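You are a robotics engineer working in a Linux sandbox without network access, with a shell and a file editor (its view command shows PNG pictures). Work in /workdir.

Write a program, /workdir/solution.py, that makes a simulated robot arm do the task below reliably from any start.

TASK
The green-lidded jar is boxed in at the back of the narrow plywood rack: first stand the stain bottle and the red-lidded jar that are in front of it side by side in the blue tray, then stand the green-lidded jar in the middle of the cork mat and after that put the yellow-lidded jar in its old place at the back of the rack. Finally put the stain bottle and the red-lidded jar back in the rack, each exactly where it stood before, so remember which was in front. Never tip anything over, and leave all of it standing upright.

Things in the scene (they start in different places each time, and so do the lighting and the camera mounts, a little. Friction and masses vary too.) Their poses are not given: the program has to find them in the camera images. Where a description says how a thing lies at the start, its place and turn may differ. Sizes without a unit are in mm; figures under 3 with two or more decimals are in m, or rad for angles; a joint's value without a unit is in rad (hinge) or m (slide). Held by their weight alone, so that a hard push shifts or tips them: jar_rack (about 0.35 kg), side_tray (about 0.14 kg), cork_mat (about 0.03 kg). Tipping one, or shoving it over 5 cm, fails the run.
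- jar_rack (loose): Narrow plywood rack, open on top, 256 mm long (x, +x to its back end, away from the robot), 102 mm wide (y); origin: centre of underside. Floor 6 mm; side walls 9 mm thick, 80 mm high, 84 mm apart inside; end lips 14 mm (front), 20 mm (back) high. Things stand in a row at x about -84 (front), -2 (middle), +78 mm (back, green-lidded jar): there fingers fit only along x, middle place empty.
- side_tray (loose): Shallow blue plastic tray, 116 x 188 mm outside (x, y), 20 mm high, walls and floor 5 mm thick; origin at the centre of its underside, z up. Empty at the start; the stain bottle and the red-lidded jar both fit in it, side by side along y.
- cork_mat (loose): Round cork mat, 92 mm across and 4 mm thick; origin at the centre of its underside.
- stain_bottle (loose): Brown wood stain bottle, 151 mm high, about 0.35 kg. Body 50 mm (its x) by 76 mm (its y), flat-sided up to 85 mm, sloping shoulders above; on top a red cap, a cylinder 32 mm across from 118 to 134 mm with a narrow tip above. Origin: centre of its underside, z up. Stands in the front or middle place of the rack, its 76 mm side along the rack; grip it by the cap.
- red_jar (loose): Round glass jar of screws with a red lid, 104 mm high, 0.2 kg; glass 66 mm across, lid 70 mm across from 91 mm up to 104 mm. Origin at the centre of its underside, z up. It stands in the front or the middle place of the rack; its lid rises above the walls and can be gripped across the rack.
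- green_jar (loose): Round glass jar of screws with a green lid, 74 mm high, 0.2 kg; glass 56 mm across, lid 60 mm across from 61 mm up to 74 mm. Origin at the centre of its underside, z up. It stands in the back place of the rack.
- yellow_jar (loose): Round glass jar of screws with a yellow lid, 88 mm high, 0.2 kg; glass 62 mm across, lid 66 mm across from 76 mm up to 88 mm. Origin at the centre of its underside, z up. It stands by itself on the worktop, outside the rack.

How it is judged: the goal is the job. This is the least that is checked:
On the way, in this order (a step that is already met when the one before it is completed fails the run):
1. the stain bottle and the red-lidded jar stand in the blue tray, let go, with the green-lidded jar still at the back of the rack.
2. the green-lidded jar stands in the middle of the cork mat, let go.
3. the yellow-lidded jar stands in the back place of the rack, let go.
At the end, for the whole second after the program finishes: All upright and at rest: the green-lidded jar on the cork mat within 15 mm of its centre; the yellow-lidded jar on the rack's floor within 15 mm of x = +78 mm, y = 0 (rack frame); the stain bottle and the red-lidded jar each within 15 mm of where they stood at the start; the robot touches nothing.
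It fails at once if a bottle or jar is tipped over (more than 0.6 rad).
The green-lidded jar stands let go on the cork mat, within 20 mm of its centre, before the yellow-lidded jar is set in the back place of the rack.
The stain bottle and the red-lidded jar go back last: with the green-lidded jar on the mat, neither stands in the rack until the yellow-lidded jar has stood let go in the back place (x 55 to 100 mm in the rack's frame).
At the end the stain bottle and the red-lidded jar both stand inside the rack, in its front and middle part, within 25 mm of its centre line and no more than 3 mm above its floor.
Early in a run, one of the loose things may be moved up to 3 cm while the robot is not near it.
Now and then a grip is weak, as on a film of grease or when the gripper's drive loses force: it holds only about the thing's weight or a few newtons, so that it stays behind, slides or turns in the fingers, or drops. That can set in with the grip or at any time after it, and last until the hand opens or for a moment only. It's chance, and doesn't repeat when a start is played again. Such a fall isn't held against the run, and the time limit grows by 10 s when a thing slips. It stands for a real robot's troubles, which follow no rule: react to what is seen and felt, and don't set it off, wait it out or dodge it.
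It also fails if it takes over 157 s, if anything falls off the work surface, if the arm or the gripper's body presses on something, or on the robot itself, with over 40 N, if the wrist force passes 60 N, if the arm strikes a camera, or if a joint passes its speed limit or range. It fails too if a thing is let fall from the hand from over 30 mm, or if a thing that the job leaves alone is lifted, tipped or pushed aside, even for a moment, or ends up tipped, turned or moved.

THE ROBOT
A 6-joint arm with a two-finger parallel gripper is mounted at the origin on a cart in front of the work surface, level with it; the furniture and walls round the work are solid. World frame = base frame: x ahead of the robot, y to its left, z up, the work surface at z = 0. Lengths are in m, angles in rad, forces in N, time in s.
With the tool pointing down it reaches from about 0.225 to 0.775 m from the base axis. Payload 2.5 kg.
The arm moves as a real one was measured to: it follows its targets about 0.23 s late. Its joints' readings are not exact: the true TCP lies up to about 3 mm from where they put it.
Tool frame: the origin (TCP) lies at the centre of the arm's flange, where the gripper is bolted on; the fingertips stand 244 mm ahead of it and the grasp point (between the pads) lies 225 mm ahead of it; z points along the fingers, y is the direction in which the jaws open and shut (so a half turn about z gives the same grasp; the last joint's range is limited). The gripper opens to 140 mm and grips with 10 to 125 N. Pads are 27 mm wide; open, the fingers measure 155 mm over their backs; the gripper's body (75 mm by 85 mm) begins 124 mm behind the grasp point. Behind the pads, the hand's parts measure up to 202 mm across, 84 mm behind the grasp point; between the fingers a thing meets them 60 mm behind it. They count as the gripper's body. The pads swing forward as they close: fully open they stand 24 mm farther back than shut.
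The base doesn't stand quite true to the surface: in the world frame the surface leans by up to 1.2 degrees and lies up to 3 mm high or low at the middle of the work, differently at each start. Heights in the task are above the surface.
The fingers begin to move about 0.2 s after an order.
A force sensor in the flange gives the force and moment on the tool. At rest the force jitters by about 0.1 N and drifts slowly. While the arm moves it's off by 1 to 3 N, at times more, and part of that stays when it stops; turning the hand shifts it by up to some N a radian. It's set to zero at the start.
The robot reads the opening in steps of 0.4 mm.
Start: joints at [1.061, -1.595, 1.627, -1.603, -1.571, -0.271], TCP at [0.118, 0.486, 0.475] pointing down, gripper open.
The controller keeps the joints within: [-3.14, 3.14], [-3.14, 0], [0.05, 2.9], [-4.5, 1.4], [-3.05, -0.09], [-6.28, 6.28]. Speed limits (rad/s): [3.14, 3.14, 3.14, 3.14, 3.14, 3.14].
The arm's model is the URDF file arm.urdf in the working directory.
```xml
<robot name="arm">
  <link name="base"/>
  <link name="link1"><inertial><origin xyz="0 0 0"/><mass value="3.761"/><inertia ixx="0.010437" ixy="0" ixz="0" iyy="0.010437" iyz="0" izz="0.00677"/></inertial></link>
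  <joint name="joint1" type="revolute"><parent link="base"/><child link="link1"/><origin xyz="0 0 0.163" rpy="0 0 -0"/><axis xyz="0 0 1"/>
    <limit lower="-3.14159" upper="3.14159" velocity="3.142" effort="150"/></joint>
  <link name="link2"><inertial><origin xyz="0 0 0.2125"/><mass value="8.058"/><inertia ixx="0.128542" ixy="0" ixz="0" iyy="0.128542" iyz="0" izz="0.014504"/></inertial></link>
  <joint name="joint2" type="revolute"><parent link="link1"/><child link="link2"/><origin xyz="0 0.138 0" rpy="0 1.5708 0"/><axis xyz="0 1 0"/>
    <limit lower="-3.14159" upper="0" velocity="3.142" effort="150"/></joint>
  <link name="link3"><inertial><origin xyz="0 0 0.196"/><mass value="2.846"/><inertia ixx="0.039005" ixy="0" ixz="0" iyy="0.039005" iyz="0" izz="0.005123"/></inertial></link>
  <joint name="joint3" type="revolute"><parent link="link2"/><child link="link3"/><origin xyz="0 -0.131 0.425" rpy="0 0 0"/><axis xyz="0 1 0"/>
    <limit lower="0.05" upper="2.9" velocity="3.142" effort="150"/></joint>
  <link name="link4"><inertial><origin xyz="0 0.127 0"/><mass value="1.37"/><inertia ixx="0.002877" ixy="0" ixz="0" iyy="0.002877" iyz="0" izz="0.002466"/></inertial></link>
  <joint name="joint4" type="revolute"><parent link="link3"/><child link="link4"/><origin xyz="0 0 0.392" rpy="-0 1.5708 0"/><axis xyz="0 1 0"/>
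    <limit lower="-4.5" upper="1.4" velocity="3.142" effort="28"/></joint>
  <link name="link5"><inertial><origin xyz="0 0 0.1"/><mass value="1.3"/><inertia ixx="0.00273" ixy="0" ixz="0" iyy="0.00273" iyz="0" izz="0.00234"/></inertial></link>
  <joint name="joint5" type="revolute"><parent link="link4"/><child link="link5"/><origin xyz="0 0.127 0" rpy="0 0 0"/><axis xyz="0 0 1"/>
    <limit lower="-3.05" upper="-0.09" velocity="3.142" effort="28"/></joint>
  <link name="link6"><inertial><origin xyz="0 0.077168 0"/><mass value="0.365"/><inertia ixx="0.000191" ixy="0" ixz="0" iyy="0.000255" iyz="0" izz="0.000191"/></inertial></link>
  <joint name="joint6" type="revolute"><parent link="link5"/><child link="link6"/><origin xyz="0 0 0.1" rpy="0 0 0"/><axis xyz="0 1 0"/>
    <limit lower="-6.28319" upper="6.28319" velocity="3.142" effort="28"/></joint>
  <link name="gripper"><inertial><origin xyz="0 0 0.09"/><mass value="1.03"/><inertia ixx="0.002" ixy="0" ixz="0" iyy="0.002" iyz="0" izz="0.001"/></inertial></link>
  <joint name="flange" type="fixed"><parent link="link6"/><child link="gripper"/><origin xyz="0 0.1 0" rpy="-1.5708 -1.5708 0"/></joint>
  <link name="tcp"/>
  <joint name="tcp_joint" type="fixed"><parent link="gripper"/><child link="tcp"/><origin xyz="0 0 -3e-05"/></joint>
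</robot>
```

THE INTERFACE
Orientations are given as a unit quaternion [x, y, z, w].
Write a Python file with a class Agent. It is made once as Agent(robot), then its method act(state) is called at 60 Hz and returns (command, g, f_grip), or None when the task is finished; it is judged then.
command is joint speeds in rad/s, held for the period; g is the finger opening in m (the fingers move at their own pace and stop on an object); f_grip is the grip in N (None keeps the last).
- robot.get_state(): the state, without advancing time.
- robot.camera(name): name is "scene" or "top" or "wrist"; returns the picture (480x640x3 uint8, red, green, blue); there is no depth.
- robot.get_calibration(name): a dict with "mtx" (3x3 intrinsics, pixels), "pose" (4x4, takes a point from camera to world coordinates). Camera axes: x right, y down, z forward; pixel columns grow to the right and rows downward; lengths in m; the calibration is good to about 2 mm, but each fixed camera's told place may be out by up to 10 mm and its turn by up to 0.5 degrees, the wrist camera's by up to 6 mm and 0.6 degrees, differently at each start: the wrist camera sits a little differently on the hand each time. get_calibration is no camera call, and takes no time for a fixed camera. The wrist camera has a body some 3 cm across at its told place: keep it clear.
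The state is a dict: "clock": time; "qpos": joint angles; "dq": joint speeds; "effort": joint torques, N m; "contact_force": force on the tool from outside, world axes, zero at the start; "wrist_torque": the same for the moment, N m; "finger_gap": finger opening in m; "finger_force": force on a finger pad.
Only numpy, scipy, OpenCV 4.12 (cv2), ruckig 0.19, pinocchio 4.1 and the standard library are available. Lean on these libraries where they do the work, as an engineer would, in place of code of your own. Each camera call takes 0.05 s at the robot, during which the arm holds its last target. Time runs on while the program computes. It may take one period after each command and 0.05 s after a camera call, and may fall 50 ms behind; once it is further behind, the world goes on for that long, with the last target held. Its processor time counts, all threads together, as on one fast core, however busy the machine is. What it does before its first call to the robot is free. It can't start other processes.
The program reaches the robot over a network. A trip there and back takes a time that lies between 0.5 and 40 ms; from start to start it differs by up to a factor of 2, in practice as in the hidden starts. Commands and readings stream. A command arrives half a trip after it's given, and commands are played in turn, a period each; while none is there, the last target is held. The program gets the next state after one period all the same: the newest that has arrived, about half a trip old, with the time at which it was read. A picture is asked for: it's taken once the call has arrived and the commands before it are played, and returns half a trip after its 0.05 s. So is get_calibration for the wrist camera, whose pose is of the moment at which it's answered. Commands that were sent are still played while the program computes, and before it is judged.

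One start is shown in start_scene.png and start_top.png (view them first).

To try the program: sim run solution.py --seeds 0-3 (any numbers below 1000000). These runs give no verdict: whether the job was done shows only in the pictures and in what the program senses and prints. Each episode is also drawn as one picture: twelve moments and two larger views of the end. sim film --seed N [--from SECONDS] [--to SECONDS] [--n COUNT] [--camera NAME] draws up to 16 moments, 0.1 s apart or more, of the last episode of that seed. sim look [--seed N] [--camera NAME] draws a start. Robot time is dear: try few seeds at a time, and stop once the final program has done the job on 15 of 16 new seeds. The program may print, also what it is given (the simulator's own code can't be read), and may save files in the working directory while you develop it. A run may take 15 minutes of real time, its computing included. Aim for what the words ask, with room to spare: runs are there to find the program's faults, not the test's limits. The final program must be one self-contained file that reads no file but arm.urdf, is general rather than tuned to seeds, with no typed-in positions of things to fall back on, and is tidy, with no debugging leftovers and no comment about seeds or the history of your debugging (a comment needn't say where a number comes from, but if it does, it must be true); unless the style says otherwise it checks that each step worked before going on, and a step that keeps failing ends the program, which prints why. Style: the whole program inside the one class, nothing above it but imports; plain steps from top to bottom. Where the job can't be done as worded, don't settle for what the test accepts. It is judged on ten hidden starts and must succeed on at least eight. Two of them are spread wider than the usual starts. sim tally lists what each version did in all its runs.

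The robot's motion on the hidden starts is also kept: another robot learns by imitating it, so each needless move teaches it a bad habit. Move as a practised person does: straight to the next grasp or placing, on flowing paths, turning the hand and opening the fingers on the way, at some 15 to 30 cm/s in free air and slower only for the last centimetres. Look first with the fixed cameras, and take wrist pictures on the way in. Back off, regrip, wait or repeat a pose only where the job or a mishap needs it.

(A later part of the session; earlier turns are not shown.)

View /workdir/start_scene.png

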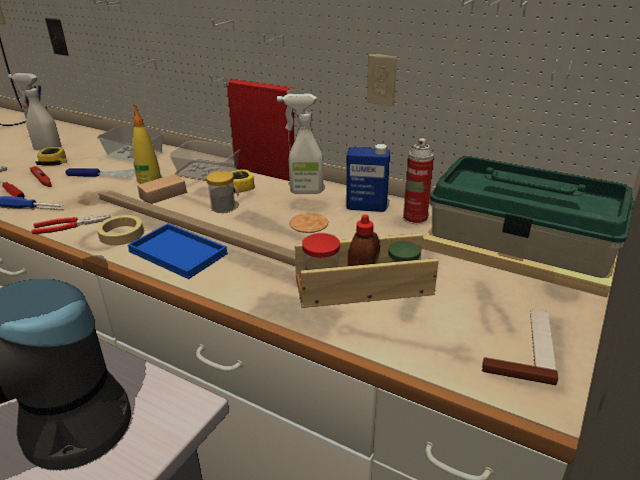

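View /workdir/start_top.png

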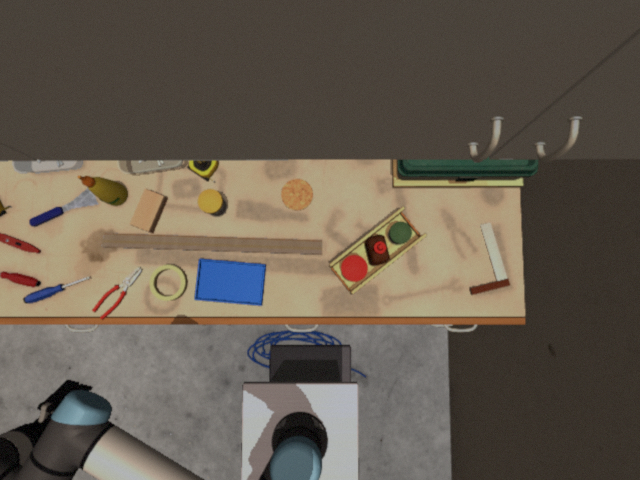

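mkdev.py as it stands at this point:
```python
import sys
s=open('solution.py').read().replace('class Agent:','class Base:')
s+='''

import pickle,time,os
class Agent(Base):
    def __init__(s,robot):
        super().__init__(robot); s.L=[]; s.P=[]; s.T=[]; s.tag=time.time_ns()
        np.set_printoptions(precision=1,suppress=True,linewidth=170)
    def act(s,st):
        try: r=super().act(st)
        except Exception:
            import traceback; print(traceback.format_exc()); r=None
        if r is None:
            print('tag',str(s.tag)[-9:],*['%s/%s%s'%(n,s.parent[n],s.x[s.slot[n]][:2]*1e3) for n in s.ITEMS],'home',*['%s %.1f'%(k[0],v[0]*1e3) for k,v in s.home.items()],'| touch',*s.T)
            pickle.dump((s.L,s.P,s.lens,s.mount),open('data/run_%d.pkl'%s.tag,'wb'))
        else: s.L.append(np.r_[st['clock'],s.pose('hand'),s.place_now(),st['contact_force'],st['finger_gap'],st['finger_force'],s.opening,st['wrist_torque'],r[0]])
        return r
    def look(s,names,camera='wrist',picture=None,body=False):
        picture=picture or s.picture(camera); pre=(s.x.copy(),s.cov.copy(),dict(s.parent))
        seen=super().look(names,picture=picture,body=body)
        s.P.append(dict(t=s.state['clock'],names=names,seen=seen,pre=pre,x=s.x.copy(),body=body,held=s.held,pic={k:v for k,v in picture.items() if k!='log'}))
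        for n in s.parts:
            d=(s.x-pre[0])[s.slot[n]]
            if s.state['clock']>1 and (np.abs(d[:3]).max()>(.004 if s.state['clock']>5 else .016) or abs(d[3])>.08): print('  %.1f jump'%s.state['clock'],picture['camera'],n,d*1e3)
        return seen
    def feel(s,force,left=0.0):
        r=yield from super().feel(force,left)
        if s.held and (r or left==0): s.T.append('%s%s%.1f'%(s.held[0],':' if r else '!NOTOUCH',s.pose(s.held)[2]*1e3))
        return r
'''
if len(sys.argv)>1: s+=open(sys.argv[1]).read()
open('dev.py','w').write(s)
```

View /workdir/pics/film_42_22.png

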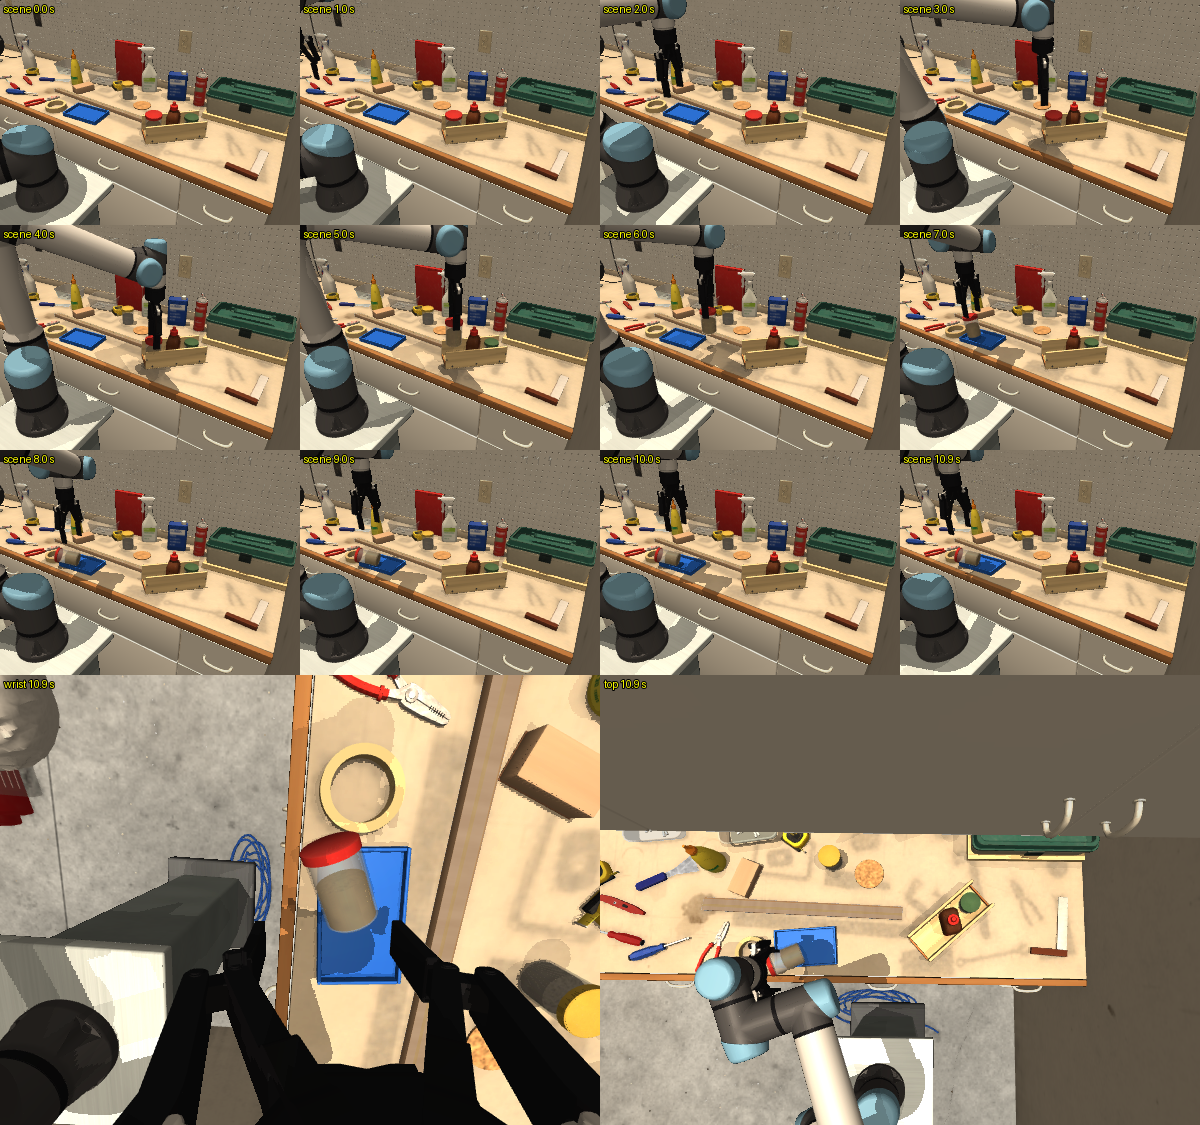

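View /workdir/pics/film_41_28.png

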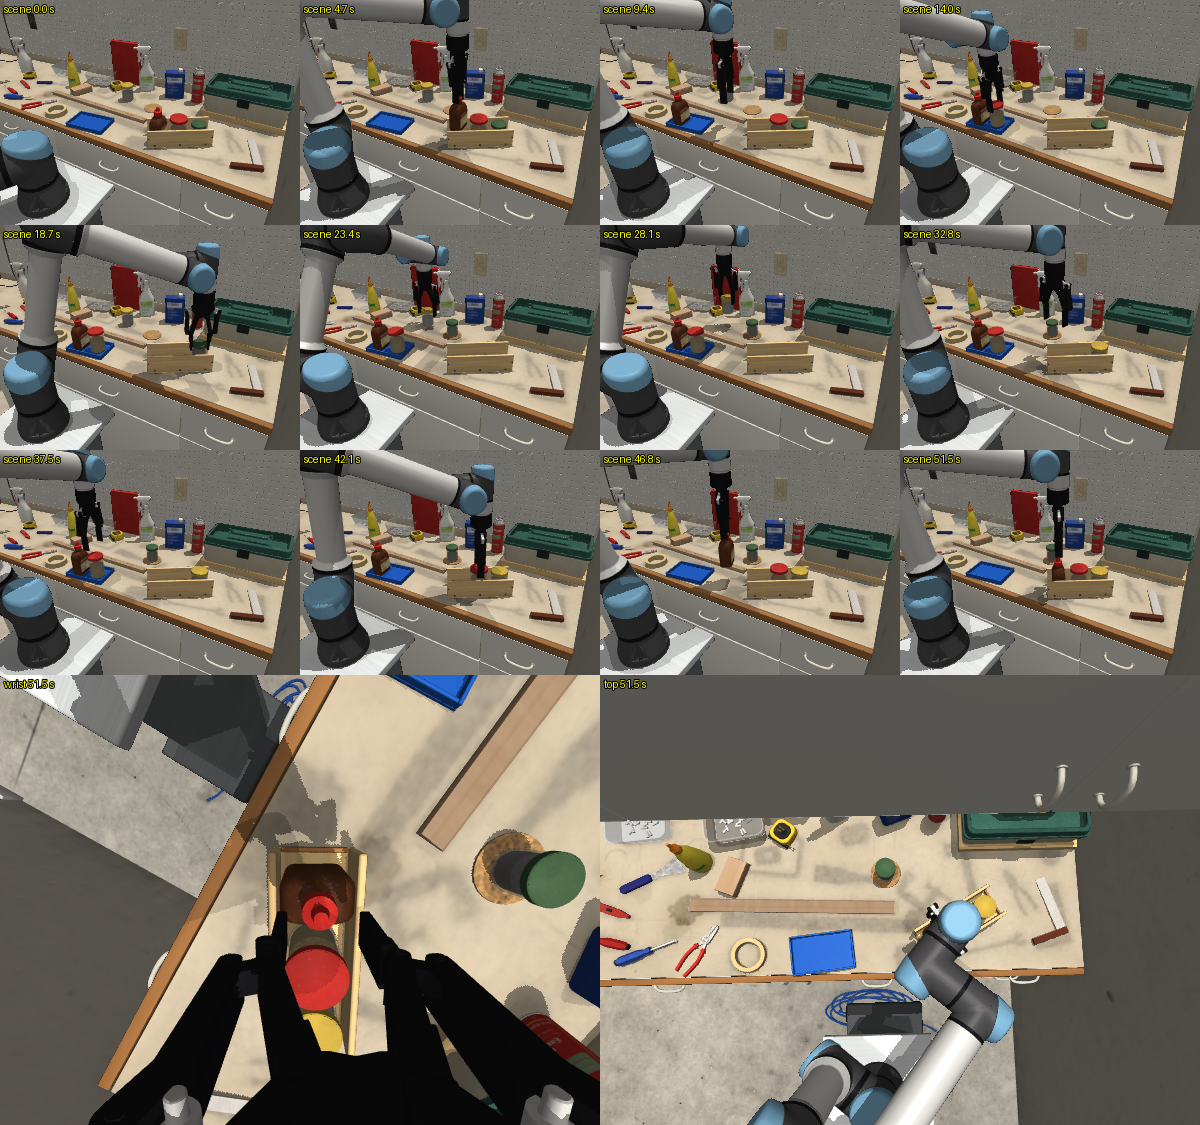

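```bash
cd /workdir; sed -i "s/,'home',\*\['%s %.1f'%(k\[0\],v\[0\]\*1e3) for k,v in s.home.items()\]//" mkdev.py; sed -n 1,470p solution.py
```

```bash
cd /workdir; sed -n '471,$p' solution.py
```

```text
from collections import deque

import cv2
import numpy as np
import pinocchio as pin
import ruckig


class Agent:
    """Swaps the jar at the back of the rack, parking the two things in front of it in the tray.

    Every thing has a pose (x, y, z, yaw) relative to what carries it: the surface, the rack, the
    tray, the mat or the hand. One Kalman filter holds these poses, the lean of the surface and the
    errors of the camera mounts, and is fed with outlines found in the pictures.
    The hand's frame lies at the grasp point, z up, x towards the wrist camera, y along the jaws.
    The steps are generators that yield one joint speed command per period.
    """

    class Failure(Exception):
        """The job cannot go on."""

    class Mishap(Exception):
        """A step went wrong and may be tried again."""

    DT = 1 / 60
    LEAD = 0.12                  # s by which the joint targets run ahead, against the arm's lag
    FAST, NEAR, SLOW, TOUCH = 0.27, 0.17, 0.03, 0.011  # m/s
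    TURN = 1.5                   # rad/s
    GRIP = 20.0                  # N
    REACH = 0.79                 # nothing is sought farther from the base
    MARGIN = 0.017               # kept above whatever is passed over
    CLUTTER = 0.040              # height allowed for the tools lying on the worktop
    PLAY = 0.022                 # opening beyond a thing's width
    TRIES = 5

    WALL = 0.080
    PLACES = {'front': -0.084, 'middle': -0.002, 'back': 0.078}
    FLOOR = {'surface': 0.0, 'rack': 0.006, 'tray': 0.005, 'mat': 0.004}
    # height, width where gripped, height of the fingertips in the grip, radius seen from above
    ITEMS = {'bottle': (0.151, 0.032, 0.119, 0.042), 'red': (0.104, 0.070, 0.082, 0.035),
             'green': (0.074, 0.060, 0.044, 0.030), 'yellow': (0.088, 0.066, 0.054, 0.033)}
    # radius as it shows in the pictures, lower and upper height of the coloured round parts
    DISCS = {'bottle': (0.0156, 0.118, 0.134), 'red': (0.0344, 0.091, 0.104),
             'green': (0.0292, 0.061, 0.074), 'yellow': (0.0324, 0.076, 0.088),
             'mat': (0.0452, 0.0, 0.004)}
    # weights on log(red, green, blue) that make a part stand out by about 1 from what is round it
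    COLOURS = {'bottle': (1.6, -1.6, 0), 'red': (1.2, -1.2, 0), 'green': (-2.5, 2.5, 0),
               'yellow': (0, 1.8, -1.8), 'mat': (3.5, 0, -3.5), 'tray': (-1, 0, 1),
               'dark': (-0.5, -0.7, -0.3)}
    LEVELS = {'bottle': (0.6, 1.1), 'red': (0.3, 0.7), 'green': (0.15, 0.45),  # not yet it, surely it
              'yellow': (0.3, 0.65), 'mat': (0.3, 0.9)}
    RIVALS = {'green': 'tray', 'mat': 'yellow'}  # colours that would pass for it

    def __init__(self, robot):
        cv2.setNumThreads(1)
        self.robot = robot
        self.model = pin.buildModelFromUrdf('arm.urdf')
        self.data = self.model.createData()
        self.tcp = self.model.getFrameId('tcp')
        self.tcp_to_hand = pin.SE3(np.diag([1.0, -1.0, -1.0]), np.array([0, 0, 0.225]))
        self.log_table = np.log(np.arange(256, dtype=np.float32) + 25)
        self.nothing = np.full((480, 640, 3), np.nan, 'f4')
        self.parts = self.make_parts()

        self.slot, size = {}, 0
        for name, n in [('wrist', 6), ('top', 6), ('surface', 3), ('jitter', 4), ('bloom', 1),
                        *[(name, 4) for name in self.parts]]:
            self.slot[name] = np.arange(size, size + n)
            size += n
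        self.x, self.cov = np.zeros(size), np.zeros((size, size))
        self.parent = {}
        self.assume('wrist', 0, [0.0035] * 3 + [0.005] * 3)
        self.assume('top', 0, [0.006] * 3 + [0.005] * 3)
        self.assume('surface', 0, [0.003, 0.012, 0.012])
        self.assume('fingers', 0, [0.0002, 0.0002, 0.0005, 0], 'hand')

        self.opening = 0.14
        self.held = None
        self.strokes = []
        self.faltered = -np.inf
        self.pushes = deque(maxlen=30)
        self.steps = self.job()

    def act(self, state):
        self.state = state
        self.pushes.append(state['contact_force'][2])
        try:
            return next(self.steps), self.opening, self.GRIP
        except StopIteration:
            return None
        except self.Failure as reason:
            self.report(f'stopped, because {reason}')
            return None

    def report(self, text):
        print(f'{self.state["clock"]:.1f} s: {text}')

    # ---------------------------------------------------------------- the job

    def job(self):
        self.q = np.array(self.state['qpos'])
        self.halt(self.hand_at(self.q))
        front, middle = self.survey()
        home = {name: (self.pose(name, 'rack')[0], 0) for name in (front, middle, 'green')}
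        far_side = -0.044 * np.sign(self.pose('rack', 'tray')[1])

        yield from self.move(front, 'tray', (0, far_side))
        yield from self.move(middle, 'tray', (0, -far_side))
        yield from self.move('green', 'mat', (0, 0))
        yield from self.move('yellow', 'rack', home['green'])
        yield from self.move(middle, 'rack', home[middle])
        yield from self.move(front, 'rack', home[front])
        yield from self.finish()

    def move(self, name, holder, place):
        """Stands a thing at a place on a holder, starting again from wherever a mishap leaves it."""
        for _ in range(self.TRIES):
            try:
                if (yield from self.pick(name)):
                    yield from self.put(name, holder, place)
            except self.Mishap as mishap:
                self.report(f'{name} {mishap}')
                yield from self.find_again(name)
            if self.parent[name] == holder and np.linalg.norm(self.pose(name, holder)[:2] - place) < 0.009:
                return
        raise self.Failure(f'{name} could not be stood on the {holder} in {self.TRIES} tries')

    def pick(self, name):
        """Grips a thing and lifts it clear of where it stood. Returns whether it is now in the hand."""
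        width = self.ITEMS[name][1]
        holder = self.parent[name]
        root = name if holder == 'surface' else holder
        if not (yield from self.travel(lambda: self.grasp_pose(name), [root], name, width + self.PLAY)):
            raise self.Mishap('is not seen where it should stand')
        self.go(*self.grasp_pose(name), speed=self.NEAR)
        yield from self.pause(0.2)
        if name == 'bottle':
            self.doubt(name, [0, 0, 0, 0.15])
        self.look([root], body=name == 'bottle')
        stood = self.pose(name, holder)[:2]
        self.go(*self.grasp_pose(name), speed=self.NEAR)
        if (yield from self.feel(8.0, left=0.05)):
            raise self.Mishap('cannot be reached: the fingers met something')
        self.opening = width - 0.008
        yield from self.pause(0.2)
        if holder == 'rack':  # the arm hides nothing else from here, and things may have been moved
            self.look([other for other in ('tray', 'mat', 'yellow') if self.parent[other] == 'surface'], 'top')
        yield from self.wait(lambda: self.state['finger_force'] > 0.9 * self.GRIP, 0.5)
        if abs(self.state['finger_gap'] - width) > 0.004:
            raise self.Mishap('is not between the fingers')
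        in_hand = self.pose(name, 'hand') * [1, 0, 1, 1]
        self.assume(name, in_hand, [0.001, 0.0003, 0.001, 0.04 * (name == 'bottle')], 'hand')
        self.held = name

        clear = self.clear_height(self.place_now(), self.place_now())
        self.go(z=clear + self.MARGIN, speed=self.NEAR)
        yield from self.wait(lambda: self.place_now()[2] > clear - 0.012)
        self.look([name], body=True)
        if self.pose(name, 'hand')[2] < in_hand[2] - 0.005:
            self.report(f'{name} slides in the fingers: putting it back for a new grip')
            yield from self.set_down(name, holder, stood, self.aim[3])
        return self.held == name

    def put(self, name, holder, place):
        """Carries the held thing to a place and stands it there, aiming anew if it lands on an edge."""
        for _ in range(self.TRIES):
            yield from self.travel(lambda: self.release_pose(name, holder, place), [name, holder], name, self.opening)
            if (yield from self.set_down(name, holder, place)):
                return
            self.doubt(holder, [0.003, 0.003, 0, 0.02 * (holder != 'mat')])
        raise self.Failure(f'{name} does not go down onto the {holder}')

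    def set_down(self, name, holder, place, yaw=None):
        """Lowers the held thing until it stands, lets go and checks it. False if something is in the way."""
        def lower(above, speed):
            self.go(*self.release_pose(name, holder, place, yaw) + [0, 0, above, 0], speed)

        stages = [(0.004, self.NEAR)]
        if name == 'bottle' and holder == 'rack':  # only 4 mm to spare on each side: ease it in
            rim = self.WALL - self.FLOOR['rack']
            stages = [(rim + 0.005, self.NEAR), (rim - 0.005, self.SLOW)] + stages
        lower(*stages[0])
        yield from self.pause(0.2)
        if name == 'bottle':
            self.doubt(name, [0, 0, 0, 0.05])
        self.look([name] if holder == 'surface' else [name, holder], body=name == 'bottle')
        for stage in stages:
            lower(*stage)
            touched = yield from self.feel(7.0, left=0.08)
            if touched and self.pose(name, holder)[2] > self.FLOOR[holder] + 0.007:
                self.report(f'{name} met something on the way down')
                return False
        if not touched:
            lower(-0.006, self.TOUCH)
            yield from self.feel(3.0)

        height, width = self.ITEMS[name][:2]
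        stands = self.pose(name, holder)
        stands[2] = self.FLOOR[holder]
        self.assume(name, stands, [0.0015, 0.0015, 0.0003, 0.03 * (name == 'bottle')], holder)
        self.held, self.opening = None, width + self.PLAY
        yield from self.wait(lambda: self.state['finger_gap'] > width + 0.008, 1.5)
        top = stands[2] + height + self.reach(self.opening)
        self.go(z=top + self.MARGIN, speed=self.NEAR)
        yield from self.wait(lambda: self.place_now()[2] > top - 0.008)
        if name not in self.look([name if holder == 'surface' else holder]):
            raise self.Mishap('is not seen standing where it was let go')
        return True

    def find_again(self, name):
        """After a mishap: opens the hand, looks from above and works out what the thing stands on."""
        near = self.pose(name)[:2]
        self.held, self.opening = None, self.ITEMS[name][1] + self.PLAY
        self.halt()
        yield from self.wait(lambda: self.state['finger_gap'] > self.opening - 0.008, 1.0)
        self.go(z=0.205, speed=self.NEAR)
        yield from self.finish(0.2)
        back = -np.array([np.cos(self.aim[3]), np.sin(self.aim[3])])
        for offset in (0, 0.04 * back, 0.06 * back[::-1] * [1, -1]):
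            self.go(*near + offset)
            yield from self.finish()
            yield from self.pause(0.3)
            picture = self.picture('wrist')
            place, score = self.spot(picture, name, near, 0.2)
            if score < 0.55:
                continue
            yaw = self.pose(name)[3]
            self.assume(name, [*place, 0, yaw], [0.01, 0.01, 0.004, name == 'bottle'], 'surface')
            if name not in self.look([name], picture=picture, body=True):
                continue
            for holder, half_size in (('rack', (0.128, 0.042)), ('tray', (0.053, 0.089)), ('mat', (0.035, 0.035))):
                self.doubt(holder, [0.003, 0.003, 0, 0.03 * (holder != 'mat')])
                stands = self.pose(name, holder)
                if np.all(np.abs(stands[:2]) < half_size):
                    stands[2] = self.FLOOR[holder]
                    self.assume(name, stands, [0.003, 0.003, 0.002, 0.1 * (name == 'bottle')], holder)
                    self.look([holder], picture=picture)
                    break
            return
        raise self.Failure(f'{name} is not to be seen standing upright')

    # ---------------------------------------------------------------- where the hand should be

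    @staticmethod
    def reach(opening):
        """From the grasp point down to the fingertips, which draw back as the jaws open."""
        return 0.019 - 0.024 * (opening / 0.14) ** 2.4

    def obstacles(self):
        """Circles (name, centre, radius, top) that cover the standing things and the rack."""
        circles = []
        for name, (height, _, _, radius) in self.ITEMS.items():
            if name != self.held:
                pose = self.pose(name)
                circles.append((name, pose[:2], radius, pose[2] + height))
        rack = self.matrix(self.pose('rack'))
        for x in np.linspace(-0.1, 0.1, 5):
            circles.append(('rack', (rack @ [x, 0, 0, 1])[:2], 0.058, self.WALL))
        return circles

    def clear_height(self, start, end):
        """Height of the grasp point at which the fingers, or what they hold, just pass from start to end."""
        start, way = start[:2], end[:2] - start[:2]
        own = self.ITEMS[self.held][3] + 0.02 if self.held else 0.07
        tops = [self.CLUTTER]
        for name, centre, radius, top in self.obstacles():
            share = np.clip((centre - start) @ way / (way @ way + 1e-9), 0, 1)
            beside = self.held and name != 'rack' and not 0 < share < 1
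            if not beside and np.linalg.norm(start + share * way - centre) < own + radius:
                tops.append(top)
        return max(tops) + (-self.pose(self.held, 'hand')[2] if self.held else self.reach(self.opening))

    def hand_yaw(self, name, holder, point):
        """The way to turn the hand for a thing at a point, with the wrist camera on the robot's side."""
        if holder == 'rack':
            across = self.nearest(self.pose('rack')[3] + np.pi, np.pi, 2 * np.pi)
            return across if name in ('bottle', 'red') else across + np.pi / 2
        if holder == 'tray':
            return self.nearest(self.pose('tray')[3] + np.pi / 2, 0.6 * np.pi)
        # In the open the jaws lie along the worktop, turned no further than the neighbours demand.
        yaws = np.pi + np.radians(np.arange(-90, 91, 3))
        room = np.full(len(yaws), 0.007)
        jaws = [[0.015], [(self.ITEMS[name][1] + self.PLAY) / 2 + 0.013]]
        for other, centre, radius, _ in self.obstacles():
            if other != name:
                dx, dy = centre - point
                local = np.abs([dx * np.cos(yaws) + dy * np.sin(yaws), dy * np.cos(yaws) - dx * np.sin(yaws)])
                room = np.minimum(room, np.hypot(*np.maximum(local - jaws, 0)) - radius)
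        return yaws[np.argmax(room - 0.001 * np.abs(yaws - np.pi) - 0.0002 * np.abs(yaws - self.aim[3]))]

    def grasp_pose(self, name):
        x, y, z, turn = self.pose(name)
        _, width, tips, _ = self.ITEMS[name]
        yaw = self.hand_yaw(name, self.parent[name], (x, y))
        if name == 'bottle':
            along_body = self.nearest(turn, yaw)
            yaw = along_body if abs(along_body - yaw) < 1.15 else self.nearest(turn, yaw, np.pi / 2)
        return np.array([x, y, z + tips + self.reach(width), yaw])

    def release_pose(self, name, holder, place, yaw=None):
        """The pose of the hand at which the held thing stands at a place; the bottle is set square."""
        spot = np.array([*place, self.FLOOR[holder], 1])
        if holder != 'surface':
            spot = self.matrix(self.pose(holder)) @ spot
        in_hand = self.pose(name, 'hand')
        if yaw is None:
            yaw = self.hand_yaw(name, holder, spot[:2])
            if name == 'bottle':
                yaw -= self.nearest(in_hand[3], 0, np.pi / 2)
        return np.array([*(spot[:3] - self.matrix([0, 0, 0, yaw])[:3, :3] @ in_hand[:3]), yaw])

    # ---------------------------------------------------------------- moving

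    def travel(self, target, names, needed, opening):
        """Rises, crosses over and comes in above target(), looking at the named things on the way in.

        Ends with the hand still gliding into place. Returns whether the needed thing was seen."""
        def distance():
            return np.linalg.norm(self.place_now()[:2] - self.aim[:2])

        def re_aim():
            x, y, _, yaw = target()
            self.go(x, y, max(self.aim[2], self.clear_height(self.place_now(), target()) + self.MARGIN), yaw)

        start, end = self.place_now(), target()
        self.go(z=max(self.aim[2], self.clear_height(start, end) + self.MARGIN))
        first = start + (end - start) * min(1, 0.04 / (np.linalg.norm((end - start)[:2]) + 1e-9))
        leave = self.clear_height(start, first)
        yield from self.wait(lambda: self.place_now()[2] > leave)
        self.opening = opening
        self.go(*end[:2], yaw=end[3])
        watched = 0.0
        towards_camera = np.array([np.cos(end[3]), np.sin(end[3])])
        while distance() > 0.11 or (self.place_now() - end)[:2] @ towards_camera > 0.04:  # else behind the hand
            low = self.clear_height(self.place_now(), end) + self.MARGIN
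            if low < self.aim[2] - 0.01:
                self.go(z=low, speed=self.FAST * min(1, (self.aim[2] - low) / max(distance(), 0.01)))
            yield from self.pause(0.05)
            if self.held and watched + 0.25 < self.state['clock'] < self.faltered + 0.6:
                watched = self.state['clock']  # the thing may hang lower now
                self.look([self.held])
                self.go(z=max(self.aim[2], self.clear_height(self.place_now(), end) + self.MARGIN))
        seen = needed in self.look(names)
        re_aim()
        if not seen:
            yield from self.finish(0.05)
            seen = needed in self.look(names)
            re_aim()
        yield from self.finish(0.28)
        return seen

    def place_now(self):
        """Where the planned path has the hand at this moment, relative to the surface."""
        return self.aim - self.to_go[:4]

    def go(self, x=None, y=None, z=None, yaw=None, speed=FAST):
        """Adds a straight rest-to-rest stroke to those under way; their overlap rounds the corners."""
        self.aim = np.array([old if new is None else new for old, new in zip(self.aim, (x, y, z, yaw))])
        goal = np.r_[(self.frame('surface') @ [*self.aim[:3], 1])[:3], self.aim[3], self.x[self.slot['surface'][1:]]]
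        change, self.goal = goal - self.goal, goal
        length, angle = np.linalg.norm(change[:3]) + 1e-6, np.linalg.norm(change[3:]) + 1e-6
        limits = ruckig.InputParameter(1)
        limits.current_position, limits.target_position = [0.0], [1.0]
        limits.max_velocity = [min(speed / length, self.TURN / angle, 20)]
        limits.max_acceleration = [min(0.9 / length, 4 / angle, 200)]
        limits.max_jerk = [min(6 / length, 25 / angle, 2000)]
        profile = ruckig.Trajectory(1)
        ruckig.Ruckig(1).calculate(limits, profile)
        self.strokes.append({'change': change, 'profile': profile, 'time': 0.0})
        self.to_go = self.to_go + change

    def halt(self, hand=None):
        """Drops the strokes under way and holds the given pose, or else the last one ordered."""
        hand = hand or self.hand_at(self.q)
        self.strokes, self.to_go = [], np.zeros(6)
        self.aim = self.flat(np.linalg.solve(self.frame('surface'), hand.homogeneous))
        self.aim[3] = self.nearest(self.aim[3], np.pi, 2 * np.pi)
        lean = pin.log3(hand.rotation @ self.matrix(self.aim)[:3, :3].T)
        self.goal = np.r_[hand.translation, self.aim[3], lean[:2]]

    def command(self):
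        """Advances the strokes by one period and returns the joint speeds that follow them."""
        self.to_go, rate = np.zeros(6), np.zeros(6)
        self.strokes = [s for s in self.strokes if s['time'] < s['profile'].duration]
        for stroke in self.strokes:
            stroke['time'] += self.DT
            (done,), (pace,), _ = stroke['profile'].at_time(stroke['time'])
            self.to_go += (1 - done) * stroke['change']
            rate += pace * stroke['change']
        pose = self.goal - self.to_go + self.LEAD * rate
        turn = pin.exp3(np.array([*pose[4:], 0])) @ self.matrix(pose[:4])[:3, :3]
        tcp = pin.SE3(turn, pose[:3]) * self.tcp_to_hand.inverse()
        q = self.q
        for _ in range(3):
            jacobian = pin.computeFrameJacobian(self.model, self.data, q, self.tcp)
            error = pin.log6((self.hand_at(q) * self.tcp_to_hand.inverse()).actInv(tcp)).vector
            q = q + np.linalg.solve(jacobian.T @ jacobian + 1e-6 * np.eye(6), jacobian.T @ error)
        if np.any(q < self.model.lowerPositionLimit + 0.1) or np.any(q > self.model.upperPositionLimit - 0.1):
            raise self.Failure('the place is out of reach')
        speeds = (q - self.q) / self.DT
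        speeds /= max(1, np.abs(speeds).max() / 2.7)
        self.q = self.q + speeds * self.DT
        return speeds

    def wait(self, done, limit=10.0):
        """Keeps the arm going until done() or the limit, watching that a held thing stays in the fingers."""
        for _ in range(round(limit / self.DT)):
            if done():
                return True
            yield self.command()
            if self.held and self.state['finger_gap'] < self.ITEMS[self.held][1] - 0.005:
                raise self.Mishap('slipped out of the fingers')
            if self.held and self.state['finger_force'] < 0.85 * self.GRIP:
                self.faltered = self.state['clock']
        return False

    def pause(self, seconds):
        yield from self.wait(lambda: False, seconds)

    def time_left(self):
        return max([s['profile'].duration - s['time'] for s in self.strokes] + [0])

    def finish(self, left=0.0):
        yield from self.wait(lambda: self.time_left() <= left)

    def feel(self, force, left=0.0):
        """Like finish, but stops at once, and says so, if the upward force rises by that much."""
        def pressed():
            pushes = np.array(self.pushes)
            return pushes[-2:].mean() - np.median(pushes) > force

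        yield from self.wait(lambda: pressed() or self.time_left() <= left)
        if pressed():
            self.halt(self.hand_at(self.state['qpos']))
            return True
        return False

    # ---------------------------------------------------------------- where things are

    def assume(self, name, value, spread, parent=None):
        """Forgets what was known about name and starts again from value."""
        i = self.slot[name]
        self.x[i] = value
        self.cov[i, :] = self.cov[:, i] = 0
        self.cov[i, i] = np.square(spread)
        if parent:
            self.parent[name] = parent

    def doubt(self, name, spread):
        i = self.slot[name]
        self.cov[i, i] += np.square(spread)

    @staticmethod
    def matrix(pose):
        x, y, z, yaw = pose
        c, s = np.cos(yaw), np.sin(yaw)
        return np.array([[c, -s, 0, x], [s, c, 0, y], [0, 0, 1, z], [0, 0, 0, 1]])

    @staticmethod
    def flat(matrix):
        return np.array([*matrix[:3, 3], np.arctan2(matrix[1, 0], matrix[0, 0])])

    @staticmethod
    def nearest(angle, to, period=np.pi):
        """The angle that equals the given one up to whole periods and is nearest to `to`."""
        return angle + period * np.round((to - angle) / period)

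    def hand_at(self, q):
        pin.framesForwardKinematics(self.model, self.data, q)
        return self.data.oMf[self.tcp] * self.tcp_to_hand
```

```text

    def frame(self, name, hand=None, x=None):
        """World pose of a thing, of the surface or of the hand."""
        x = self.x if x is None else x
        if name == 'hand':
            return self.hand_at(self.state['qpos']).homogeneous if hand is None else hand
        value = x[self.slot[name]]
        if name == 'surface':
            middle = np.array([0.5, 0, 0])
            lean = pin.exp3(np.array([value[1], value[2], 0]))
            return pin.SE3(lean, middle - lean @ middle + [0, 0, value[0]]).homogeneous
        return self.frame(self.parent[name], hand, x) @ self.matrix(value)

    def pose(self, name, within='surface'):
        return self.flat(np.linalg.solve(self.frame(within), self.frame(name)))

    def contents(self, holder):
        return [name for name in self.ITEMS if self.parent.get(name) == holder]

    # ---------------------------------------------------------------- seeing

    def make_parts(self):
        """Outlines of the things, as (points, tangents, lower heights, colour) per part."""
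        def prism(half_x, half_y, corner, low, high, colour, count=40):
            angles = np.linspace(0, 2 * np.pi, 400, endpoint=False) + np.pi / 400
            rays = np.c_[np.cos(angles), np.sin(angles)]
            rim = corner * rays + np.sign(rays) * [half_x - corner, half_y - corner]
            rim = np.vstack([rim, rim[0]])
            length = np.r_[0, np.cumsum(np.linalg.norm(np.diff(rim, axis=0), axis=1))]
            at = (np.arange(count) + 0.5) / count * length[-1]
            here, ahead = (np.c_[np.interp(s, length, rim[:, 0]), np.interp(s, length, rim[:, 1]),
                                 np.full(count, high)] for s in (at, at + 1e-4))
            return here, (ahead - here) / 1e-4, np.full(count, low), np.array(self.COLOURS[colour], 'f4')

        def mirrored_lines(lines):
            points, tangents = [], []
            for start, end, count in lines:
                for side in ([1, 1, 1], [1, -1, 1]):
                    a, b = np.multiply(start, side) / 1000, np.multiply(end, side) / 1000
                    points += list(np.linspace(a, b, count))
                    tangents += [(b - a) / np.linalg.norm(b - a)] * count
            points = np.array(points)
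            return points, np.array(tangents), points[:, 2], None

        parts = {name: [prism(r, r, r, low, high, name)] for name, (r, low, high) in self.DISCS.items()}
        parts['bottle'].append(prism(0.0245, 0.0375, 0.010, 0.0, 0.085, 'dark'))
        parts['tray'] = [prism(0.0574, 0.0934, 0.002, 0.0, 0.020, 'tray', 60)]
        parts['rack'] = [mirrored_lines([((-122, y, 80), (122, y, 80), 28) for y in (42.2, 50.5)])]
        parts['fingers'] = [mirrored_lines([
            ((11, 70, 6), (-11, 70, 6), 8), ((13, 72, 6), (13, 75, 6), 3),
            ((13, 76.5, 9), (13, 76.8, 29), 6), ((-13, 70.1, 9), (-13, 70.4, 29), 6)])]
        return parts

    def picture(self, camera):
        """A picture as log colours, with the pose of the hand at the moment it was taken."""
        image = self.robot.camera(camera)
        state = self.robot.get_state()
        hand = self.hand_at(state['qpos'] - 0.052 * state['dq']).homogeneous
        travel = self.flat(np.linalg.solve(hand, self.hand_at(state['qpos']).homogeneous))
        blur = [0.0005, 0.0005, 0.0005, 0.001] + 0.2 * np.abs(travel)
        return {'camera': camera, 'image': image, 'hand': hand, 'blur': blur,
                'gap': state['finger_gap'], 'log': cv2.LUT(image, self.log_table)}

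    def read_calibration(self):
        wrist, top = self.robot.get_calibration('wrist'), self.robot.get_calibration('top')
        self.lens = {'wrist': wrist['mtx'], 'top': top['mtx']}
        self.mount = {'wrist': np.linalg.solve(self.frame('hand'), wrist['pose']), 'top': top['pose']}

    def seen_from(self, picture, name, x):
        """Pose of a thing in the frame of the picture's camera."""
        camera = picture['camera']
        hand = picture['hand'] @ self.matrix(x[self.slot['jitter']])
        pose = self.mount[camera] @ pin.exp6(x[self.slot[camera]]).homogeneous
        if camera == 'wrist':
            pose = hand @ pose
        return np.linalg.solve(pose, self.frame(name, hand, x))

    def project(self, picture, pose, points):
        p = (points @ pose[:3, :3].T + pose[:3, 3]) @ self.lens[picture['camera']].T
        return p[:, :2] / np.maximum(p[:, 2:], 0.01)

    def parts_in(self, picture, name):
        """The bottle's body, which tells its turn, is used only in pictures from well above it."""
        return self.parts[name] if picture['body'] else self.parts[name][:1]

    def outline(self, picture, name, x):
        """Per part: the points of its silhouette, their pixels, the outward normals, its colour."""
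        pose = self.seen_from(picture, name, x)
        eye = -pose[:3, :3].T @ pose[:3, 3]
        result = []
        for points, tangents, low, colour in self.parts_in(picture, name):
            sight = eye - points
            facing = tangents[:, 1] * sight[:, 0] - tangents[:, 0] * sight[:, 1] > 0
            points = np.c_[points[:, :2], np.where(facing, low, points[:, 2])]
            pixels = self.project(picture, pose, points)
            along = self.project(picture, pose, points + 1e-4 * tangents) - pixels
            normals = along[:, ::-1] * [-1, 1] / np.linalg.norm(along, axis=1, keepdims=True)
            result.append((points, pixels, normals, colour))
        return result

    def hand_solids(self, gap):
        """Corners of convex bodies that cover the hand at an opening."""
        y, z = gap / 2, -self.reach(gap)
        # cross sections: half width, inner and outer side, height
        tip, pad = (0.014, y, y + 0.008, z), (0.014, y, y + 0.010, z + 0.066)
        neck, knuckle = (0.015, y + 0.002, y + 0.016, z + 0.040), (0.018, y, y + 0.030, z + 0.072)
        palm, wrist = (0.020, 0.004, 0.060, 0.150), (0.038, 0.0, 0.045, 0.153)
        return [np.array([(sx * x, side * edge, height) for x, *edges, height in sections
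                          for sx in (1, -1) for edge in edges])
                for sections in ((tip, pad), (neck, knuckle), (knuckle, palm), (palm, wrist)) for side in (1, -1)]

    def masked(self, picture, names, x):
        """The picture with NaN wherever the hand or another thing may hide the named things."""
        if picture['camera'] != 'wrist' or names == ['fingers']:
            return picture
        solids = [(self.seen_from(picture, 'hand', x), corners) for corners in self.hand_solids(picture['gap'])]
        own = self.frame(names[0], picture['hand'], x)[2, 3] + self.parts[names[0]][0][0][0, 2]
        for other in set(self.ITEMS) - set(names):
            level = own - self.frame(other, picture['hand'], x)[2, 3]
            rims = [points[::2] for points, *_ in self.parts[other]]
            corners = rims + [np.c_[rim[:, :2], np.clip(level, 0, rim[:, 2])] for rim in rims]
            if level < rims[0][0, 2]:
                solids.append((self.seen_from(picture, other, x), np.vstack(corners) * [1.04, 1.04, 1]))
        hidden = np.zeros(picture['log'].shape[:2], 'u1')
        for pose, corners in solids:
            pixels = np.clip(self.project(picture, pose, corners), -2000, 2000)
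            cv2.fillConvexPoly(hidden, cv2.convexHull(np.round(pixels).astype('i4')), 1)
        return dict(picture, log=cv2.copyTo(self.nothing, hidden, picture['log'].copy()))

    def contrast(self, picture, pixels, normals, colour, half):
        """Step in colour across the outline at pixels (trials, points, 2); NaN where hidden."""
        inner, outer = (cv2.remap(picture['log'], (pixels + s * normals).astype('f4'), None, cv2.INTER_LINEAR,
                                  borderValue=(np.nan,) * 3) for s in (-half, half))
        step = inner - outer
        return step @ colour if colour is not None else np.sqrt(np.square(step) @ np.full(3, 6, 'f4'))

    def search(self, picture, mover, names, x, reach, turn, stride):
        """The state in which mover is shifted and turned so that the named things fit the picture best."""
        own = self.slot[mover]
        axes = own[[0, 2]] if self.parent[mover] == 'hand' else own[:2]
        if mover == 'fingers':
            axes = self.slot['wrist'][:2]
        pose = self.seen_from(picture, names[0], x)
        pitch = stride * pose[2, 3] / self.lens[picture['camera']][0, 0]
        size = np.abs(self.parts[mover][-1][0][:, :2]).max()
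        line, turns = (step * np.arange(-(limit // step), limit // step + 0.5)
                       for limit, step in ((reach, pitch), (turn, 1.5 * pitch / size)))
        shifts = np.stack(np.meshgrid(line, line), -1).reshape(-1, 2)
        if names == ['rack']:  # its walls say nothing about its place along them
            shifts = np.outer(line, self.matrix(x[own])[:2, 1])
        thin = slice(None, None, 1 if stride < 2 else 2)
        best, best_score = x, 0.0
        for angle in turns:
            trial = x.copy()
            trial[own[3]] += angle
            fits = []
            for name in names:
                moved = [self.seen_from(picture, name, trial + 1e-3 * (np.arange(len(x)) == i)) for i in axes]
                for points, pixels, normals, colour in self.outline(picture, name, trial):
                    points, pixels, normals = points[thin], pixels[thin], normals[thin]
                    rates = np.array([(self.project(picture, m, points) - pixels).ravel() / 1e-3 for m in moved])
                    grid = pixels + np.einsum('ka,an->kn', shifts, rates).reshape(len(shifts), -1, 2)
                    fits.append(self.contrast(picture, grid, normals, colour, stride))
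            score = np.nan_to_num(np.clip(np.hstack(fits), 0, 0.7), nan=0.2).mean(axis=1)
            score *= (1 - 0.15 * np.hypot(*shifts.T) / reach) * (1 - 0.05 * abs(angle) / max(turn, 0.1))
            k = np.argmax(score)
            if score[k] > best_score:
                trial[axes] += shifts[k]
                best, best_score = trial, score[k]
        return best

    def edges(self, picture, name, x):
        """Finds the edges next to a thing's outline: their offsets in pixels and the offsets' Jacobian.

        Also returns how many points of the outline are in view, and how many there are."""
        parts = self.outline(picture, name, x)
        taps = np.arange(-4, 4.1, 0.5)
        offsets, found, in_view = [], [], 0
        for _, pixels, normals, colour in parts:
            profile = self.contrast(picture, pixels + taps[:, None, None] * normals, normals, colour, 1.0)
            visible = np.isfinite(profile).all(axis=0)
            in_view += visible.sum()
            profile = np.nan_to_num(profile)
            peak = np.argmax(profile * np.exp(-taps ** 2 / 30)[:, None], axis=0)
            height = profile[peak, np.arange(len(peak))]
            weight = np.maximum(profile - 0.5 * height, 0) * (np.abs(taps[:, None] - taps[peak]) <= 1.5)
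            offsets.append(taps @ weight / (weight.sum(axis=0) + 1e-9))
            found.append(visible & (height > 0.25) & (np.abs(taps[peak]) < 3.6))
        points, pixels, normals = (np.vstack([part[i] for part in parts]) for i in range(3))
        jacobian = np.zeros((len(points), len(x)))
        for key in {picture['camera'], 'jitter', 'surface', name, self.parent[name]} - {'hand'}:
            for i in self.slot[key]:
                pose = self.seen_from(picture, name, x + 1e-5 * (np.arange(len(x)) == i))
                jacobian[:, i] = np.sum((self.project(picture, pose, points) - pixels) * normals, axis=1) / 1e-5
        jacobian[:, self.slot['bloom']] = name in self.COLOURS
        found = np.concatenate(found)
        return np.concatenate(offsets)[found], jacobian[found], in_view, len(found)

    def measure(self, picture, name, guess):
        """Updates the filter from a thing's outline near the state guess. Returns whether it was seen."""
        own = self.slot[name]
        oblong = name in ('rack', 'tray') or len(self.parts_in(picture, name)) > 1
        turn = oblong * min(3 * np.sqrt(self.cov[own[3], own[3]]), np.pi / 2)
        picture = self.masked(picture, [name], guess)
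        guess = self.search(picture, name, [name], guess, 0.007, turn, 1.5)
        prior, needed = self.cov.copy(), 12
        for first in (True, False):
            residual, jacobian, in_view, total = self.edges(picture, name, guess)
            if len(residual) < needed:
                return False
            surprise = residual + jacobian @ (guess - self.x)
            if first and np.mean(surprise ** 2) > 9 * np.mean(np.sum(jacobian @ prior * jacobian, axis=1)) + 2:
                prior += np.diag(np.square(2 * (guess - self.x)))  # it has been moved
                needed = 0.35 * total
            for scale in (3.0, 1.5, 1.0, 1.0):
                weight = 1 / (1 + (residual / scale) ** 2) ** 2
                cov = np.linalg.solve(np.eye(len(guess)) + prior @ (jacobian.T * weight @ jacobian), prior)
                change = cov @ ((weight * surprise) @ jacobian)
                residual = surprise - jacobian @ change
            guess = self.x + change
        if np.sum(np.abs(residual) < 1.2) < max(needed, 0.45 * in_view):
            return False
        self.x, self.cov = guess, (cov + cov.T) / 2
        return True

    def look(self, names, camera='wrist', picture=None, body=False):
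        """Takes a picture and measures the named things and what they carry. Returns those seen."""
        picture = dict(picture or self.picture(camera), body=body)
        self.assume('jitter', 0, picture['blur'])
        self.assume('bloom', 0, 0.3 if picture['camera'] == 'wrist' else 1.0)
        seen = []
        for name in names:
            oblong = name in ('rack', 'tray')
            if self.parent[name] == 'surface':
                self.doubt(name, [0.0007, 0.0007, 0.0002, 0.003 * oblong])
            group = [name] * (name != 'rack') + self.contents(name)  # the rack is traced by the lids in it
            shift = 0
            if group:
                clear = self.masked(picture, group, self.x)
                shift = self.search(clear, name, group, self.x, 0.04, 0.07 * oblong, 3.0) - self.x
            for member in group:
                if self.measure(picture, member, self.x + shift):
                    seen.append(member)
                    shift = 0
            if np.abs(shift).max() > 0.004:
                seen += [member for member in group if self.measure(picture, member, self.x)]
            if name == 'rack' and picture['camera'] == 'wrist' and self.measure(picture, name, self.x):
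                seen.append(name)
        return seen

    def plan_view(self, picture, name, height):
        """How strongly each 2 mm cell of the reachable surface, at a height, has a thing's colour."""
        cells = np.stack(np.meshgrid(np.arange(0.2, 0.84, 0.002), np.arange(-0.7, 0.7, 0.002), indexing='ij'), -1)
        pose = self.seen_from(picture, 'surface', self.x)
        to_image = self.lens[picture['camera']] @ np.c_[pose[:3, :2], pose[:3, 2] * height + pose[:3, 3]]
        pixels = cv2.perspectiveTransform(cells.astype('f4'), to_image)
        colour = cv2.transform(picture['log'], np.array([self.COLOURS[name]], 'f4'))
        view = cv2.remap(colour, pixels, None, cv2.INTER_LINEAR, borderMode=cv2.BORDER_REPLICATE)
        return cells, view - np.median(view[::8, ::8])

    def spot(self, picture, name, near=None, within=np.inf):
        """Finds a round coloured part anywhere, or near a point. Returns its place and a score."""
        radius, _, height = self.DISCS[name]
        cells, view = self.plan_view(picture, name, height)
        if name in self.RIVALS:
            view[self.plan_view(picture, self.RIVALS[name], height)[1] > np.maximum(0.4 * view, 0.4)] = 0
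        n = int(radius / 0.002) + 5
        disc = np.hypot(*np.mgrid[-n:n + 1, -n:n + 1]) * 0.002 < radius
        kernel = np.where(disc, 1 / disc.sum(), -1 / (~disc).sum()).astype('f4')
        low, high = self.LEVELS[name]
        score = cv2.filter2D(np.clip((view - low) / (high - low), 0, 1), -1, kernel, borderType=cv2.BORDER_REPLICATE)
        score[np.hypot(cells[..., 0], cells[..., 1]) > self.REACH] = 0
        if near is not None:
            score[np.linalg.norm(cells - near, axis=-1) > within] = 0
        best = np.unravel_index(np.argmax(score), score.shape)
        return cells[best], score[best]

    def spot_tray(self, picture):
        cells, view = self.plan_view(picture, 'tray', 0.015)
        blobs, _ = cv2.findContours((view > 0.6).astype('u1'), cv2.RETR_EXTERNAL, cv2.CHAIN_APPROX_SIMPLE)
        for blob in sorted(blobs, key=cv2.contourArea, reverse=True):
            centre, (a, b), angle = cv2.minAreaRect(cells[blob[:, 0, 1], blob[:, 0, 0]].astype('f4'))
            if abs(min(a, b) - 0.116) < 0.025 and abs(max(a, b) - 0.188) < 0.025:
                return [*centre, 0, self.nearest(np.radians(angle + 90 * (a > b)), 0)]
        raise self.Failure('the blue tray is not in the top picture')

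    def survey(self):
        """Finds everything in the top picture, and calibrates the wrist camera on the fingertips."""
        self.read_calibration()
        top = self.picture('top')
        spots = {}
        for name in ('red', 'green', 'yellow', 'mat'):
            spots[name], score = self.spot(top, name)
            if score < 0.4:
                raise self.Failure(f'{name} is not in the top picture')
        row = spots['green'] - spots['red']
        order = ['red', 'bottle'] if np.linalg.norm(row) > 0.12 else ['bottle', 'red']
        row /= np.linalg.norm(row)
        places = dict(zip(order + ['green'], self.PLACES.values()))
        near = spots['green'] + row * (places['bottle'] - places['green'])
        spots['bottle'], score = self.spot(top, 'bottle', near, 0.03)
        if score < 0.3:
            raise self.Failure('the bottle is not in the rack')
        row = spots['green'] - spots[order[0]]
        row /= np.linalg.norm(row)
        centre = np.mean([spots[name] - row * x for name, x in places.items()], axis=0)
        self.assume('rack', [*centre, 0, np.arctan2(row[1], row[0])], [0.03, 0.03, 0.001, 0.1], 'surface')
        for name, x in places.items():
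            self.assume(name, [x, 0, self.FLOOR['rack'], 0], [0.004, 0.003, 0.0003, name == 'bottle'], 'rack')
        self.assume('tray', self.spot_tray(top), [0.03, 0.03, 0.001, 0.05], 'surface')
        for name in ('yellow', 'mat'):
            self.assume(name, [*spots[name], 0, 0], [0.03, 0.03, 0.001, 0], 'surface')
        self.look(['rack', 'tray', 'yellow', 'mat'], picture=top, body=True)
        self.doubt('bottle', [0, 0, 0, 0.1])
        if not self.look(['fingers']):
            raise self.Failure('the wrist camera does not see the fingertips')
        return order
```

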